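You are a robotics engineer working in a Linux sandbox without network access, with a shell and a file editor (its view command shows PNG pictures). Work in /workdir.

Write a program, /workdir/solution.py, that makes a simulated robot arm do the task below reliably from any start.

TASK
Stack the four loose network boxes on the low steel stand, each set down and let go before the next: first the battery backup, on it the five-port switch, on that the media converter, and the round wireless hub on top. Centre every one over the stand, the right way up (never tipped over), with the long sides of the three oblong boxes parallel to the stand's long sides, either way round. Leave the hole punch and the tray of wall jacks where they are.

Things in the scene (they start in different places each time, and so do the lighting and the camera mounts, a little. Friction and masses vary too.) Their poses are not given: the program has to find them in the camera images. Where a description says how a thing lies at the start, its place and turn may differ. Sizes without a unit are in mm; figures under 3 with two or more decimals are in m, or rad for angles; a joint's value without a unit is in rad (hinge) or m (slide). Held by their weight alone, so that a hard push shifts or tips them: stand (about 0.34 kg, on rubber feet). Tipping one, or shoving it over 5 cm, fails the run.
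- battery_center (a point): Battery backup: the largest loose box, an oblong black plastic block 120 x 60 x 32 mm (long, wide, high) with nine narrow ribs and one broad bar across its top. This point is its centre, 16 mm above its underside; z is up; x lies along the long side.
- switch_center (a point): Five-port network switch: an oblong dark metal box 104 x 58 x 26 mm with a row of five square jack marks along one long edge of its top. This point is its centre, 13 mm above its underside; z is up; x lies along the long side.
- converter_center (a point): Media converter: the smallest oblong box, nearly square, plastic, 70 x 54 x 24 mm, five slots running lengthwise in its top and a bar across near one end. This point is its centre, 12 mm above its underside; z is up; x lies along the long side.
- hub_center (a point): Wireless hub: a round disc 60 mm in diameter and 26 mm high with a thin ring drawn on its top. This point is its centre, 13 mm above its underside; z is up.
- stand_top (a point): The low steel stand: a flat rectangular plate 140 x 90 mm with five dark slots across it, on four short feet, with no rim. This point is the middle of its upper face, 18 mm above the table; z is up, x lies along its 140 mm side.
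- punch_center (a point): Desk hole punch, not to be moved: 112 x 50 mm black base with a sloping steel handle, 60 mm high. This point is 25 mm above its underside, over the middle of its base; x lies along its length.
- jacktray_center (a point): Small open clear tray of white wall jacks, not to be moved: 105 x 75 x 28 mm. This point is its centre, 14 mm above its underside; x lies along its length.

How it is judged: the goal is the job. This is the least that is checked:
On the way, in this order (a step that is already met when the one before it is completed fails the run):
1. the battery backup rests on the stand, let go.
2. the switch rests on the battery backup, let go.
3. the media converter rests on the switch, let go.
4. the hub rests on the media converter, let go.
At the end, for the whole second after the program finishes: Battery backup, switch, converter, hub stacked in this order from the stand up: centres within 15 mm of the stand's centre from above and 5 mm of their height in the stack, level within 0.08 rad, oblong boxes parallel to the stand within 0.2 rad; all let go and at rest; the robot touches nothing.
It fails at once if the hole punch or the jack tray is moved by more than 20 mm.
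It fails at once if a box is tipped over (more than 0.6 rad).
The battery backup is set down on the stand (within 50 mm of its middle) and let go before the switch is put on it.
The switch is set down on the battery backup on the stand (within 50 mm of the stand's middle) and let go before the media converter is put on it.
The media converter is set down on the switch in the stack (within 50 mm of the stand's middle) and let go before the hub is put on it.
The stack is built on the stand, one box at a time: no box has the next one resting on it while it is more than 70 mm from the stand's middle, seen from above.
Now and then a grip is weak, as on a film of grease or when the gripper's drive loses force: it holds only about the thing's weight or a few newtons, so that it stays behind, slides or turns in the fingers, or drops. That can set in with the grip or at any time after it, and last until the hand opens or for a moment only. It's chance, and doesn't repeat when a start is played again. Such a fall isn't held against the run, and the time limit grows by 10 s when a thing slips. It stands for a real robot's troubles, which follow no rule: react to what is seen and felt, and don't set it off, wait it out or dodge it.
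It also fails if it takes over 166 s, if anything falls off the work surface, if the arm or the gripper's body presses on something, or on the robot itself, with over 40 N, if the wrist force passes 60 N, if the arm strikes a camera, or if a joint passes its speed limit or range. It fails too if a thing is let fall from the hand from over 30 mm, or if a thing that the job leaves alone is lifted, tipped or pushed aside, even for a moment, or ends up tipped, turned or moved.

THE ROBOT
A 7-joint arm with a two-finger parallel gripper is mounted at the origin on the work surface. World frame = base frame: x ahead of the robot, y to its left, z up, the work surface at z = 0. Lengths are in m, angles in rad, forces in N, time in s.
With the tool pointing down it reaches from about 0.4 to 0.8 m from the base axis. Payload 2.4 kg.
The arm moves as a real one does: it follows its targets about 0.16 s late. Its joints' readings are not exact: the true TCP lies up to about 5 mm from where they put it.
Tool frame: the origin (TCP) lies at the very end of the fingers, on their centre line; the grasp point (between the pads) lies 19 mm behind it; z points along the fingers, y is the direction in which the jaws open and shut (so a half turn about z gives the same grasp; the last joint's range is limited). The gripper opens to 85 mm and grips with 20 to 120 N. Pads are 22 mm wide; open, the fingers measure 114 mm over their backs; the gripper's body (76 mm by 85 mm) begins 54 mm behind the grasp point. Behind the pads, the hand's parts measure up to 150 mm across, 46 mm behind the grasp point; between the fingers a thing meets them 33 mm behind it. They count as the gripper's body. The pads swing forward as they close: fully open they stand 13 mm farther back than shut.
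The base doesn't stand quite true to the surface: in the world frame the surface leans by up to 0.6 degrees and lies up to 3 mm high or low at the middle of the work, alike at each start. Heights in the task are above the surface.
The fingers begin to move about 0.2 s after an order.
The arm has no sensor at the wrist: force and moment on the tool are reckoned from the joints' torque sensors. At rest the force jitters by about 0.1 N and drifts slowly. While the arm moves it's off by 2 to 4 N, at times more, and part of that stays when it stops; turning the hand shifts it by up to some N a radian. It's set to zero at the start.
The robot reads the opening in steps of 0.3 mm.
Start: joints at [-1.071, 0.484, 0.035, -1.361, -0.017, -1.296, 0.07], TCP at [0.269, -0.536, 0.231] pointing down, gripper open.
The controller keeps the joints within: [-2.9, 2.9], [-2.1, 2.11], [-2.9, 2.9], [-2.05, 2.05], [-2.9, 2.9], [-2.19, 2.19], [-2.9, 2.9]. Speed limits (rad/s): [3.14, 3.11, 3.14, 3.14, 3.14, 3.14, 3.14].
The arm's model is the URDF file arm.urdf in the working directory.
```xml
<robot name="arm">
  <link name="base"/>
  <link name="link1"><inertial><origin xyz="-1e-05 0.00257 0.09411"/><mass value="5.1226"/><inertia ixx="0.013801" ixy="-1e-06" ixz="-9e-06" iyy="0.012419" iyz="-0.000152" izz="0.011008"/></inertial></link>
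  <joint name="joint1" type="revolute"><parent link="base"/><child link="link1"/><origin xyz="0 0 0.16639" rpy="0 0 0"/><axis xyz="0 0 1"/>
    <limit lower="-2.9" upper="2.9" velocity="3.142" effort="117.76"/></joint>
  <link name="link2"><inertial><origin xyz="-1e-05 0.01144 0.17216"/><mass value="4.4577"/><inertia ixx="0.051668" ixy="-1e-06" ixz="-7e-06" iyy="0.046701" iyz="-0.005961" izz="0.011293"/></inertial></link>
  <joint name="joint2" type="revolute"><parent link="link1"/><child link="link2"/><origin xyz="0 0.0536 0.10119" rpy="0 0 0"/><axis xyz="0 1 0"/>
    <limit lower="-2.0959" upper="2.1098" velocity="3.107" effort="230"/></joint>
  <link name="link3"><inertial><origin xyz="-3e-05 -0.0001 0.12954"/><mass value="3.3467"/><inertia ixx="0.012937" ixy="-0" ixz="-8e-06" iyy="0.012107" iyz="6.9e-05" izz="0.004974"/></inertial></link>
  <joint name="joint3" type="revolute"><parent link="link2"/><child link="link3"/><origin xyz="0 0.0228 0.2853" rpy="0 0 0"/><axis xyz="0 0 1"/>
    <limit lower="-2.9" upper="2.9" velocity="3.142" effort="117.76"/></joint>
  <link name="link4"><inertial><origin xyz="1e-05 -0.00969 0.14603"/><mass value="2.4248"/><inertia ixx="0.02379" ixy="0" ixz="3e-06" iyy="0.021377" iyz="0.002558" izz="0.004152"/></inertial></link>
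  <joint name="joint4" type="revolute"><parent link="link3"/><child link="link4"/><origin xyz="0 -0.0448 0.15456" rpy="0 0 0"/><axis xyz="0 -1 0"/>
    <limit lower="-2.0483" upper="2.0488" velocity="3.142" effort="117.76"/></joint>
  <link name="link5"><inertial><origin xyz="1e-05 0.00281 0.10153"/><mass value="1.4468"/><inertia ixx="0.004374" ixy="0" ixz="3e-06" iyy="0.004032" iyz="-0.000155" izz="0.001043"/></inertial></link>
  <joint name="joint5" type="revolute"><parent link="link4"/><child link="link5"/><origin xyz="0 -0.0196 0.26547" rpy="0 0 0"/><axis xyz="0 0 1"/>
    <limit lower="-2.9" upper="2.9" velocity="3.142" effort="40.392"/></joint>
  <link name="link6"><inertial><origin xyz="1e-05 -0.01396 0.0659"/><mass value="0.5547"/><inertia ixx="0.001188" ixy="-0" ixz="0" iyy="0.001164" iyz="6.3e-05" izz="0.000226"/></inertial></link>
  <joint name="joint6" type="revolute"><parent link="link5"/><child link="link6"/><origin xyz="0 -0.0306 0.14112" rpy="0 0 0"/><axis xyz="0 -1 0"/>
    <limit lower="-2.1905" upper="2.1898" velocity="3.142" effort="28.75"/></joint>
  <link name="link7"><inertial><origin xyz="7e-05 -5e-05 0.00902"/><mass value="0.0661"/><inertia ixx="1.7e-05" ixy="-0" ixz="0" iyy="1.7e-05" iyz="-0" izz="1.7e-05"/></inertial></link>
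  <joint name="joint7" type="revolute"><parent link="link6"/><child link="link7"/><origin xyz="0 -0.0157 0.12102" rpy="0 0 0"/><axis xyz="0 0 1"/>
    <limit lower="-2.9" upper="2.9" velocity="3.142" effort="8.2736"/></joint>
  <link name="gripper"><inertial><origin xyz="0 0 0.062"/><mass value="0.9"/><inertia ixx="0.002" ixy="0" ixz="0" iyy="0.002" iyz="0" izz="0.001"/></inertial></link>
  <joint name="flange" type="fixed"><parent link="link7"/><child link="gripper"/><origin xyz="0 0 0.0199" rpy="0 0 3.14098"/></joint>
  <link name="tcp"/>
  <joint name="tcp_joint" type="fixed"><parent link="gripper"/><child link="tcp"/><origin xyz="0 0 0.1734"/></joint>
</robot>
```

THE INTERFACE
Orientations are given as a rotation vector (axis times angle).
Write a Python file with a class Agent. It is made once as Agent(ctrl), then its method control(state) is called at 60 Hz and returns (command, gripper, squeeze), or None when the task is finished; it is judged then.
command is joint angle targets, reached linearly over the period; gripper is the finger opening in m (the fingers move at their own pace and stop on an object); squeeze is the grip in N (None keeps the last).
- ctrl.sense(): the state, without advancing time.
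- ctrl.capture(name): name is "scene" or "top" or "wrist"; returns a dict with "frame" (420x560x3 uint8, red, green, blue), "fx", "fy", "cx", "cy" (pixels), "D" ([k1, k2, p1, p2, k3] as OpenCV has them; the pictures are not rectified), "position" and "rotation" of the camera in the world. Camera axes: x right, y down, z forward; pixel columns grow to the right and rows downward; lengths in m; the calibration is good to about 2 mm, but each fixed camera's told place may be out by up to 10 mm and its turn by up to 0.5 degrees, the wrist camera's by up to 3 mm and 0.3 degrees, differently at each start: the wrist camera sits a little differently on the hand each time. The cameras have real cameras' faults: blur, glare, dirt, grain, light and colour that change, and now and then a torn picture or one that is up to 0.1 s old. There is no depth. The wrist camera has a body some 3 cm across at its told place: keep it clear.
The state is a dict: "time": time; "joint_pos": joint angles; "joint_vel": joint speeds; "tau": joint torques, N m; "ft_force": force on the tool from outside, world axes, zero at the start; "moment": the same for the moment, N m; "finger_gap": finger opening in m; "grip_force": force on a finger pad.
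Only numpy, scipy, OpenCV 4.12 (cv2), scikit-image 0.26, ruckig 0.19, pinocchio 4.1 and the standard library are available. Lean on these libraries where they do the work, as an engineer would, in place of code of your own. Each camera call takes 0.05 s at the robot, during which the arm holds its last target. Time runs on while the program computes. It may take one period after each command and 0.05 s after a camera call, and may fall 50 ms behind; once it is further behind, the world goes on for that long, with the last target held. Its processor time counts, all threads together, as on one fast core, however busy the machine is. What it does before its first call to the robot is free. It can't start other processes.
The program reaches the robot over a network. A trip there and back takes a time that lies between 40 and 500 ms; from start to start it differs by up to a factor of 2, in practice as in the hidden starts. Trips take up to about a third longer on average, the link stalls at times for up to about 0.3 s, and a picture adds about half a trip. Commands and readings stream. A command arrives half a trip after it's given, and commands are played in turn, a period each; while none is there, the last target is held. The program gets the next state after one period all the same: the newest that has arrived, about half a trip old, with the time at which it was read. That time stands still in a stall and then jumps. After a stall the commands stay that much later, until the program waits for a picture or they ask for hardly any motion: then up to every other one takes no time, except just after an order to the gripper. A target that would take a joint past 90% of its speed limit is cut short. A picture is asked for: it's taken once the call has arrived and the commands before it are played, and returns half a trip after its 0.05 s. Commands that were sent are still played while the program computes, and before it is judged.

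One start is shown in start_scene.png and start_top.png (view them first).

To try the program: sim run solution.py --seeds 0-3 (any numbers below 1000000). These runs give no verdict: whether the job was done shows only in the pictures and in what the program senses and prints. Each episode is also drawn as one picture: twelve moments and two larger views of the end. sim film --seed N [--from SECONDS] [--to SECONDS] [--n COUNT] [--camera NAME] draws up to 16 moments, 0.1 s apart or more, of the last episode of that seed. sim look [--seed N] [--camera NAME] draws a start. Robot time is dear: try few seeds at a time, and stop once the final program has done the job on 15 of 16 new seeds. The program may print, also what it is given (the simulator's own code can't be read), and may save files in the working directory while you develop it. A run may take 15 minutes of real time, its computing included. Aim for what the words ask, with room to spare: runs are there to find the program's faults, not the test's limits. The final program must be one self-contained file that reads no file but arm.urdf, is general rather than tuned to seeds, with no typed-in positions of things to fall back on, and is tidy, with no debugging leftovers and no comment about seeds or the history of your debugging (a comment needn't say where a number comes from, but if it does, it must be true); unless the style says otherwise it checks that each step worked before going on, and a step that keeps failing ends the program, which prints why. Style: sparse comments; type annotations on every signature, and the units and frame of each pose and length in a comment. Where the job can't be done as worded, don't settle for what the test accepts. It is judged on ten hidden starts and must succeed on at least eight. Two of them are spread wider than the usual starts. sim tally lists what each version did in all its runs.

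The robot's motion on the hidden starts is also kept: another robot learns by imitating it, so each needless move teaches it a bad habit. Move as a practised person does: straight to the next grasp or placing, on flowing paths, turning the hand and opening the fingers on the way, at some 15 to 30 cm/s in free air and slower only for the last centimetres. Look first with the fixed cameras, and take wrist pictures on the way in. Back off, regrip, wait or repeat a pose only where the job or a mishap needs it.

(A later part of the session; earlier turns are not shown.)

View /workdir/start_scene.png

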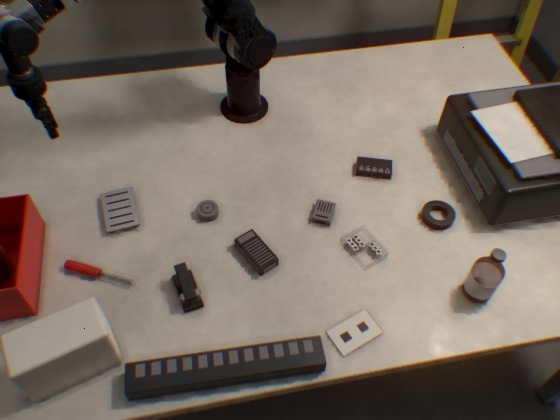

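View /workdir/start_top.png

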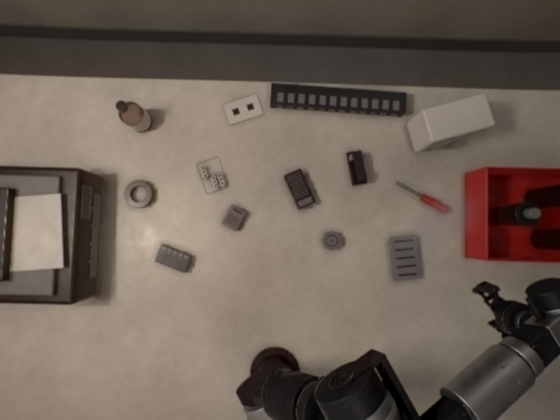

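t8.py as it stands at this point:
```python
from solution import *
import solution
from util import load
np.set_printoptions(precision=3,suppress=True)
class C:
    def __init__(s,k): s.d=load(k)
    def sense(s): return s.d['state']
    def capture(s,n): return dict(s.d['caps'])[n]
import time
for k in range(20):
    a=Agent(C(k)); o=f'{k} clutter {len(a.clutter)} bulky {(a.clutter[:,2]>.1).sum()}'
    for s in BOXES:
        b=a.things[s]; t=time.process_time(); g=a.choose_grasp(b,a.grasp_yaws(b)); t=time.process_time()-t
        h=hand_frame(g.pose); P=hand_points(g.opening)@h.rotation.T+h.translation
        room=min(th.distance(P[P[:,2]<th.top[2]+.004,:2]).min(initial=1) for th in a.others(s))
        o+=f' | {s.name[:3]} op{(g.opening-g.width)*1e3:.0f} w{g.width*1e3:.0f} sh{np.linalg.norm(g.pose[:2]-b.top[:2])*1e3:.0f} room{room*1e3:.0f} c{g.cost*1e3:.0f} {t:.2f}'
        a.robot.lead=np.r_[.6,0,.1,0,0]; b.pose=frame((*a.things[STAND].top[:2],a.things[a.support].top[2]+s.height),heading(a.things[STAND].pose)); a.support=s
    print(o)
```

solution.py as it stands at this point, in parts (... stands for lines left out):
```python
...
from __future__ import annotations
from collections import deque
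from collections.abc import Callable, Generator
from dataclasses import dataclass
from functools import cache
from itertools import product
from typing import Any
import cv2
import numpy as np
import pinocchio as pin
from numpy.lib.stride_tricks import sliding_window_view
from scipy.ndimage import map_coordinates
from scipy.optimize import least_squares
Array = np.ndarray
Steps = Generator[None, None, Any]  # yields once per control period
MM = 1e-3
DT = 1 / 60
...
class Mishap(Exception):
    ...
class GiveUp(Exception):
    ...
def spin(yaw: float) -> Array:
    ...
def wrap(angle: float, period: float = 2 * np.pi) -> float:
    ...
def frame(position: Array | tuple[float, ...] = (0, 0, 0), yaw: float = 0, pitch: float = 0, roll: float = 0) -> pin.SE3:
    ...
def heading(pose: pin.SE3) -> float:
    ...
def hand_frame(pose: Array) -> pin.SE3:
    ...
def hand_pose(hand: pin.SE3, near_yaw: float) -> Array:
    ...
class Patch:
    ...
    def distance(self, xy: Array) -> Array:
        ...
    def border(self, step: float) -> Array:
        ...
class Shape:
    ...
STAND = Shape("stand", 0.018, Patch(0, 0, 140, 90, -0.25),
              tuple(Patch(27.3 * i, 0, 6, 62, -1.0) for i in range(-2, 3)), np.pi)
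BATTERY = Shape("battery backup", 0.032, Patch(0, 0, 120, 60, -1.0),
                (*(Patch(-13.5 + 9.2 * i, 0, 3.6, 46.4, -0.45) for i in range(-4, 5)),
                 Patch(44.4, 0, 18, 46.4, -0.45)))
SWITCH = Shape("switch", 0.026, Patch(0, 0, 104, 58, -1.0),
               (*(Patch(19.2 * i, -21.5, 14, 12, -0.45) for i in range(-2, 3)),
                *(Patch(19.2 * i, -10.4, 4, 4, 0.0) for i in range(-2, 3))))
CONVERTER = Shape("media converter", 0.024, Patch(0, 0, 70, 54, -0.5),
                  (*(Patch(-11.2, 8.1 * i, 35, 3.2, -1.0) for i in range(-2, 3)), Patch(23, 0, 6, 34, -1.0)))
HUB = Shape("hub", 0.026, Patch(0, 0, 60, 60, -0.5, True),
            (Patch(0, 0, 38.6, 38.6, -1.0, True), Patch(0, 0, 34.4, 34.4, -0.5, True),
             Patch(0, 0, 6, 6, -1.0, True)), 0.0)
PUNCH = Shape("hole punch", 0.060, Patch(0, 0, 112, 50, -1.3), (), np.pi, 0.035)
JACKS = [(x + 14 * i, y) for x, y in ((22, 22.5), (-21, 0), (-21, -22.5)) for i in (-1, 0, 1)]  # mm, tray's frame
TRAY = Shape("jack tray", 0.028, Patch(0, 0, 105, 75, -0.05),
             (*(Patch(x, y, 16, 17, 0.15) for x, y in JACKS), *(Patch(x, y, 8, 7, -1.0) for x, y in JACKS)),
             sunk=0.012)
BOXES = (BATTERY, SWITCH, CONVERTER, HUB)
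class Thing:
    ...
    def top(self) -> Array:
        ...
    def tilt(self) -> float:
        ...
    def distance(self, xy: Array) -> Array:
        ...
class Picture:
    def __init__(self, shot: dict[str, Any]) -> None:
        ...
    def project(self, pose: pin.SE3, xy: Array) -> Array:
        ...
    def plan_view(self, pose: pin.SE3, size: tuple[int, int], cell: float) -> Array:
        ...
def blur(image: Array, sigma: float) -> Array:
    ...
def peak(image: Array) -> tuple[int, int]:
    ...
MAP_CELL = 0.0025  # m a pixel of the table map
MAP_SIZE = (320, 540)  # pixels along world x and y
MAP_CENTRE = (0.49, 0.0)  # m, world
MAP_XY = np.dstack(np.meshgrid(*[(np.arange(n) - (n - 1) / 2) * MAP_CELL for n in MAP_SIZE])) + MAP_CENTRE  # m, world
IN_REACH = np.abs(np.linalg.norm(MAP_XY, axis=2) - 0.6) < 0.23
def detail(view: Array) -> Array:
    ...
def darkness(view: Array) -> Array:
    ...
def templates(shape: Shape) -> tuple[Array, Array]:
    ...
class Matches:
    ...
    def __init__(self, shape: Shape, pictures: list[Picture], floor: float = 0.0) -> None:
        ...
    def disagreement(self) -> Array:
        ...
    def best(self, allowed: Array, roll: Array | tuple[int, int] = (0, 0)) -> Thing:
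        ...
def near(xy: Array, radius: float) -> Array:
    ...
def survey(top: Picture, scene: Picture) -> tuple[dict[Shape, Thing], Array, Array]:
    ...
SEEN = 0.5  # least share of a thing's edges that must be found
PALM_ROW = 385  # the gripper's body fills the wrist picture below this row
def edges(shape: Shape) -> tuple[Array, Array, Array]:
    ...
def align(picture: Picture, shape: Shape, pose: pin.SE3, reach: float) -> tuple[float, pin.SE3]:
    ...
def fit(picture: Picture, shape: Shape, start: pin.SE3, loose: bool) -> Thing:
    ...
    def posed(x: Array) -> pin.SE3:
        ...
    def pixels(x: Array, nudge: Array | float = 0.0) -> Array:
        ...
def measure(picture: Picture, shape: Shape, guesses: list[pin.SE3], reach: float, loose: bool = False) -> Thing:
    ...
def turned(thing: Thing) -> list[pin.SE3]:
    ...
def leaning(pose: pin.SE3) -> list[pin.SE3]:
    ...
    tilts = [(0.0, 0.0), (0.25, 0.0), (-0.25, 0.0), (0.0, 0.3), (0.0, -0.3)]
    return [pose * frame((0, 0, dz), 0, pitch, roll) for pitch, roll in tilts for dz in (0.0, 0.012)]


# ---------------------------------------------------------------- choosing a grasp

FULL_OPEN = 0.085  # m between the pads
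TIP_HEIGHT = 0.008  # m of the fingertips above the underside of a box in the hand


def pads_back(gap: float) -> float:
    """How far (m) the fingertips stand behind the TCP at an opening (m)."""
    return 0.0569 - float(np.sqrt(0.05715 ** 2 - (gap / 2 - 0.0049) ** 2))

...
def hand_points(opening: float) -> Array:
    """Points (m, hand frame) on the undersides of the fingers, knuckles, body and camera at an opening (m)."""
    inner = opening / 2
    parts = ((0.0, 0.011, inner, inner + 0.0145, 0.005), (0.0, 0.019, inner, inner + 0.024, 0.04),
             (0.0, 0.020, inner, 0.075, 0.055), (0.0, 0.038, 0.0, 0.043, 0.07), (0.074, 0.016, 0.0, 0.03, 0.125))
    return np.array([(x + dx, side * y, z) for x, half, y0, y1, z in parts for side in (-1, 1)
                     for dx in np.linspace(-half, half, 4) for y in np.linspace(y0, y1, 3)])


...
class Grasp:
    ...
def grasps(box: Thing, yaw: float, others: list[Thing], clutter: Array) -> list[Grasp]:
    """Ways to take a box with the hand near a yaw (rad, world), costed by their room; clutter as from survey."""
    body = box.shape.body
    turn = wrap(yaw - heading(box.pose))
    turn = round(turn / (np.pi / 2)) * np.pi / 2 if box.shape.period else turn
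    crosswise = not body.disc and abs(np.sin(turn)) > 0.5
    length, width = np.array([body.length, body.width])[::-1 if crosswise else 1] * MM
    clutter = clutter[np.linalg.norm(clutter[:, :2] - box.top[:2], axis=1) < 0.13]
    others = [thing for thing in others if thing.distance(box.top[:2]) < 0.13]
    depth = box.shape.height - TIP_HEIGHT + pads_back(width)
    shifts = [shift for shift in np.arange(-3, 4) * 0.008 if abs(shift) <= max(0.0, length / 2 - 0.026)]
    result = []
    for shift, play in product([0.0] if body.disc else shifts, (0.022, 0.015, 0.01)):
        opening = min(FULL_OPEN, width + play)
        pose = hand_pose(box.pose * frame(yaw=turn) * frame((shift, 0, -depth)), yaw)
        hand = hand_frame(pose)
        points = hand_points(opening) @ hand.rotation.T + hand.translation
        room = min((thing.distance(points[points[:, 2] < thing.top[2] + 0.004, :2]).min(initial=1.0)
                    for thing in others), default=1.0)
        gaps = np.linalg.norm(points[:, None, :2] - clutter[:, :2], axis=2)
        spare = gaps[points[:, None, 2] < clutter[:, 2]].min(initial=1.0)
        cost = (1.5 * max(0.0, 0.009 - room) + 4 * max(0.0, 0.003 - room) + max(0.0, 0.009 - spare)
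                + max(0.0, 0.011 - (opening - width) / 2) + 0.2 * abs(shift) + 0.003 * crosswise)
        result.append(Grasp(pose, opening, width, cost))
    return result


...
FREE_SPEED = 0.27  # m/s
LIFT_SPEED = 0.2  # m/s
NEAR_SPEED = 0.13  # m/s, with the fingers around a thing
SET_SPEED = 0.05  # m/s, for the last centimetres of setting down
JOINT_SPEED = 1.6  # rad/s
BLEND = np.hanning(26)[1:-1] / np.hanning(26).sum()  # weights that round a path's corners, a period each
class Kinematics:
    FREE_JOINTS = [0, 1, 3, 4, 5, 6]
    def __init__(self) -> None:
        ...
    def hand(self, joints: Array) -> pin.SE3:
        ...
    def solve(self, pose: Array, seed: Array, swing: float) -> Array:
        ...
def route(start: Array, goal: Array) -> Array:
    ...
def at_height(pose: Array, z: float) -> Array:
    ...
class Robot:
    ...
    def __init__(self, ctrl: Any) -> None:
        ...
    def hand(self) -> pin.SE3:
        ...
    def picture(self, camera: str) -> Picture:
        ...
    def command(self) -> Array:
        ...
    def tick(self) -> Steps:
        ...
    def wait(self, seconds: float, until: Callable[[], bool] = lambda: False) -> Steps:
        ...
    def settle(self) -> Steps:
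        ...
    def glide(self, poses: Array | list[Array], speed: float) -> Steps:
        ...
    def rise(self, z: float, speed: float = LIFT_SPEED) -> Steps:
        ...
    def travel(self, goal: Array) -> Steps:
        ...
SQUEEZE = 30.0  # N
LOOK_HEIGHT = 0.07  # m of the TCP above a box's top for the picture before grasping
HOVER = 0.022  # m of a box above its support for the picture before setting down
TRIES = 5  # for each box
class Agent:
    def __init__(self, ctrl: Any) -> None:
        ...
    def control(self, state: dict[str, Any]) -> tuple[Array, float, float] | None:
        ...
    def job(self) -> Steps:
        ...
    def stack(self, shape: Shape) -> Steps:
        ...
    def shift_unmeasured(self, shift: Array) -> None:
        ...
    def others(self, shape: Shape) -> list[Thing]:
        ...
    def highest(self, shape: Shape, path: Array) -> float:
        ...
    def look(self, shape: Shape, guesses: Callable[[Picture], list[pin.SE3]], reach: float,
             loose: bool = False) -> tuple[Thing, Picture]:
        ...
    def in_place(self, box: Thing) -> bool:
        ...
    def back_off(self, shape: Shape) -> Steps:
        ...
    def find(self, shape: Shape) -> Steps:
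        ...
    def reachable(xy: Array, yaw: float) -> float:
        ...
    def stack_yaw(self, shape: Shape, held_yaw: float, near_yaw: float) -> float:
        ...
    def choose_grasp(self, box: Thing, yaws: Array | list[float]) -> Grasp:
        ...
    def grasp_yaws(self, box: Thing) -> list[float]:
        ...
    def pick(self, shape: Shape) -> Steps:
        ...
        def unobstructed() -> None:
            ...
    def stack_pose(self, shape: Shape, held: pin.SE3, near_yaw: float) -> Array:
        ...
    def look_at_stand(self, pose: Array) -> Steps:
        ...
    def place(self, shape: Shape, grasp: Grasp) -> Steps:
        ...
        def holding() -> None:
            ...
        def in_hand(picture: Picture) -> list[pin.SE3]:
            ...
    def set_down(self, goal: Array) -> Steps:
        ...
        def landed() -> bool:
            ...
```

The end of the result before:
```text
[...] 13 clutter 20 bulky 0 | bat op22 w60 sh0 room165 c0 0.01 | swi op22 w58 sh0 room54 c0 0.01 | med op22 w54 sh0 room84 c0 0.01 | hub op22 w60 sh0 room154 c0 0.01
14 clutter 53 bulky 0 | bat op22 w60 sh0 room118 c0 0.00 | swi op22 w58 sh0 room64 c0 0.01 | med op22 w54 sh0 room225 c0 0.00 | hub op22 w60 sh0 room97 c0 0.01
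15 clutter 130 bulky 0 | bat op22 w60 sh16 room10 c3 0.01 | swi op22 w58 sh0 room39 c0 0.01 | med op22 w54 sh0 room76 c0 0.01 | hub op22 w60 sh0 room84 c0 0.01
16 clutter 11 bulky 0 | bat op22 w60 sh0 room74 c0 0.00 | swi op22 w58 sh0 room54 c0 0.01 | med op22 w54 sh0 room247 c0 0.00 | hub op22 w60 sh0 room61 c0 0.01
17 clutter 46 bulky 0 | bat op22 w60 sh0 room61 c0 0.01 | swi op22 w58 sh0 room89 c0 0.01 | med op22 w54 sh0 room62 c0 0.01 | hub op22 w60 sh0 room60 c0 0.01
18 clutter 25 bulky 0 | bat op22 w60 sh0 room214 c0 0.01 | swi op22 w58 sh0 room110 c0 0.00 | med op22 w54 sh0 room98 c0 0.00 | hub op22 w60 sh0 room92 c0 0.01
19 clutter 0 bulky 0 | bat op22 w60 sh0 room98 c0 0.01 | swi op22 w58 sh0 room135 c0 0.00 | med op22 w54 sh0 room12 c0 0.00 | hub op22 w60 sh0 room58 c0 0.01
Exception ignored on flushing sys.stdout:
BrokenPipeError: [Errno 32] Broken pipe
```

```bash
cd /workdir; python - <<'E'
s=open('solution.py').read()
s=s.replace('''    parts = ((0.0, 0.011, inner, inner + 0.0145, 0.005), (0.0, 0.019, inner, inner + 0.024, 0.04),
             (0.0, 0.020, inner, 0.075, 0.055), (0.0, 0.038, 0.0, 0.043, 0.07), (0.074, 0.016, 0.0, 0.03, 0.125))''',
'''    parts = ((0.0, 0.011, inner, inner + 0.0145, 0.005), (0.0, 0.014, inner, inner + 0.022, 0.05),
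             (0.0, 0.020, inner, 0.075, 0.059), (0.0, 0.038, 0.0, 0.043, 0.07), (0.074, 0.016, 0.0, 0.03, 0.125))''')
s=s.replace("depth = box.shape.height - TIP_HEIGHT + pads_back(width)","depth = min(GRIP_DEPTH, box.shape.height - TIP_HEIGHT) + pads_back(width)")
s=s.replace("TIP_HEIGHT = 0.008  # m of the fingertips above the underside of a box in the hand","GRIP_DEPTH = 0.02  # m of the fingertips below the top of a box in the hand, at most\nTIP_HEIGHT = 0.008  # m of the fingertips above its underside, at least")
open('solution.py','w').write(s)
E
python t8.py | sed -n 2p; python mkdev.py; sim run dev.py --seeds 0-1
```

```text
1 clutter 72 bulky 0 | bat op15 w60 sh24 room9 c9 0.01 | swi op22 w58 sh0 room122 c0 0.01 | med op22 w54 sh0 room83 c0 0.01 | hub op22 w60 sh0 room145 c0 0.01
seed 0: ran (35.72 s, 0.67 s of it while the program computed)
  peaks (forces smoothed over 0.04 s; joint_speed as a share of its limit): {'wrist_N': 16.53, 'joint_speed': 0.5}
  printed:
    log 19020_8847 t0 1.375
      t4.6 batter sc0.89 top[428.3 101.6  27.4] d[-0.5 -4.6 -4.6] yaw1.830 tilt0.000 cpu0.12
      t7.8 stand sc0.69 top[600.   27.6  19.3] d[ 1.8 -1.5  1.3] yaw-0.058 tilt0.000 cpu0.14
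      t9.1 batter sc0.85 top[599.7  26.7  78.7] d[ 0.7 -1.9  1.9] yaw3.079 tilt0.016 cpu0.05
      set 1.95s z-goal -1.4 lead -2.2 dF 4.5 gap 59.3 gf 34
      t11.2 batter sc0.86 top[600.3  27.6  49.7] d[ 0.3 -0.  -1.6] yaw3.087 tilt0.008 cpu0.07
      t13.2 switch sc0.89 top[383.8 227.9  24.4] d[ 3.  -6.2 -1.6] yaw0.698 tilt0.000 cpu0.06
      t16.7 switch sc0.83 top[596.9  25.6  98.2] d[-0.2 -1.9 -1.1] yaw-0.068 tilt0.031 cpu0.04
      set 1.26s z-goal 0.9 lead -1.0 dF 7.1 gap 57.5 gf 34
      t18.1 switch sc0.88 top[600.4  27.2  76.2] d[ 0.4 -0.4  0.4] yaw-0.049 tilt0.002 cpu0.04
      t19.8 media  sc0.88 top[573.2 186.2  23.1] d[ 2.   0.8 -0.9] yaw1.281 tilt0.001 cpu0.04
      t23.2 media  sc0.77 top[599.3  29.5 126.9] d[ 0.2 -2.4 -0.1] yaw-0.015 tilt0.006 cpu0.04
      set 1.59s z-goal 0.8 lead -1.0 dF 14.4 gap 53.4 gf 36
      t24.9 media  sc0.79 top[600.6  27.4 101. ] d[ 0.6 -0.3  0.8] yaw-0.054 tilt0.017 cpu0.05
      t27.2 hub sc0.87 top[ 386.8 -231.6   20.4] d[-9.  -2.7 -5.6] yaw-0.000 tilt0.000 cpu0.05
      t31.5 hub sc0.72 top[600.2  20.6 156. ] d[ 3.9 -2.5  4.3] yaw0.001 tilt0.021 cpu0.06
      set 1.94s z-goal -0.7 lead -2.2 dF 4.0 gap 59.1 gf 33
      t33.5 hub sc0.74 top[600.1  27.7 126.2] d[ 0.1  0.  -0.8] yaw0.000 tilt0.011 cpu0.03
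    done: all four boxes are stacked
seed 1: ran (33.17 s, 0.97 s of it while the program computed)
  peaks (forces smoothed over 0.04 s; joint_speed as a share of its limit): {'wrist_N': 22.96, 'joint_speed': 0.18}
  printed:
    log 19018_8848 t0 1.4167
      t4.1 batter sc0.94 top[538.1 -60.9  28.5] d[-3.2 -8.4 -3.5] yaw-0.903 tilt0.017 cpu0.09
      t7.3 stand sc0.86 top[537.7 287.5  15.6] d[ 2.1  0.9 -2.4] yaw2.963 tilt0.015 cpu0.06
      t8.4 batter sc0.75 top[538.3 286.6  76.4] d[1.6 0.  4. ] yaw-0.178 tilt0.029 cpu0.06
      set 1.05s z-goal 4.0 lead -1.0 dF 7.6 gap 59.3 gf 34
      t9.7 batter sc0.75 top[538.5 287.7  50.9] d[0.9 0.3 3.3] yaw-0.179 tilt0.029 cpu0.03
      t12.4 switch sc0.76 top[ 695.2 -169.8   26.8] d[ 2.1 -1.4  0.8] yaw2.078 tilt0.001 cpu0.06
      t16.5 switch sc0.75 top[539.3 283.7 103.5] d[1.1 0.4 0.9] yaw2.962 tilt0.034 cpu0.05
      set 1.18s z-goal 0.1 lead -1.0 dF 4.8 gap 57.2 gf 36
      t17.9 switch sc0.72 top[537.2 288.2  75.7] d[-0.4  0.8 -1.2] yaw2.959 tilt0.037 cpu0.03
      t19.5 media  sc0.99 top[626.1  87.   23.5] d[-1.6 -0.7 -0.5] yaw-0.301 tilt0.000 cpu0.07
      t22.7 media  sc0.91 top[540.3 285.  125.9] d[ 0.6  0.8 -0. ] yaw-0.179 tilt0.014 cpu0.03
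      set 1.12s z-goal -0.2 lead -1.0 dF 4.4 gap 53.4 gf 35
      t24.0 media  sc0.89 top[537.8 287.8  99.3] d[ 0.2  0.3 -0.4] yaw-0.180 tilt0.022 cpu0.04
      t25.5 hub sc0.96 top[662.9 164.1  21.1] d[-0.8 -0.4 -4.9] yaw0.000 tilt0.000 cpu0.04
      t29.0 hub sc0.85 top[540.6 285.6 152.7] d[0.2 0.5 2.1] yaw0.003 tilt0.007 cpu0.04
      set 1.81s z-goal -1.8 lead -3.4 dF 4.2 gap 59.1 gf 33
      t30.9 hub sc0.87 top[537.7 287.6 123.4] d[ 0.   0.2 -1.9] yaw-0.000 tilt0.010 cpu0.05
    done: all four boxes are stacked
seed 0 drawn, picture: /workdir/pics/film_23_0.png
seed 1 drawn, picture: /workdir/pics/film_23_1.png
2 run
```

View /workdir/pics/film_23_0.png

```bash
cd /workdir; cat > show.py <<'E'
from solution import *
import pickle,sys,glob
SH={s.name:s for s in (STAND,*BOXES)}
def L(i): return pickle.load(open(glob.glob(f'logs/r{i}*.pkl')[0],'rb'))
def draw(log,m):
    n,c,t=log['pics'][m[0]]; P=Picture(c); s=SH[m[1]]; im=np.ascontiguousarray(c['frame'][...,::-1])
    for u,v in P.project(pin.SE3(m[5]),edges(s)[0]): cv2.circle(im,(int(round(u)),int(round(v))),0,(0,255,0),-1)
    cv2.putText(im,f'{t:.1f} {m[1]} {m[6]:.2f}',(5,15),0,.5,(0,0,255)); return im
def sheet(I,n=4):
    I=I+[I[0]*0]*(-len(I)%n); cv2.imwrite('m.png',np.vstack([np.hstack(I[i:i+n]) for i in range(0,len(I),n)]))
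if __name__=='__main__':
    log=L(sys.argv[1]); M=log['meas']
    if len(sys.argv)>2: M=M[int(sys.argv[2]):int(sys.argv[3])]
    sheet([draw(log,m) for m in M])
E
python show.py 19018
```

View /workdir/m.png

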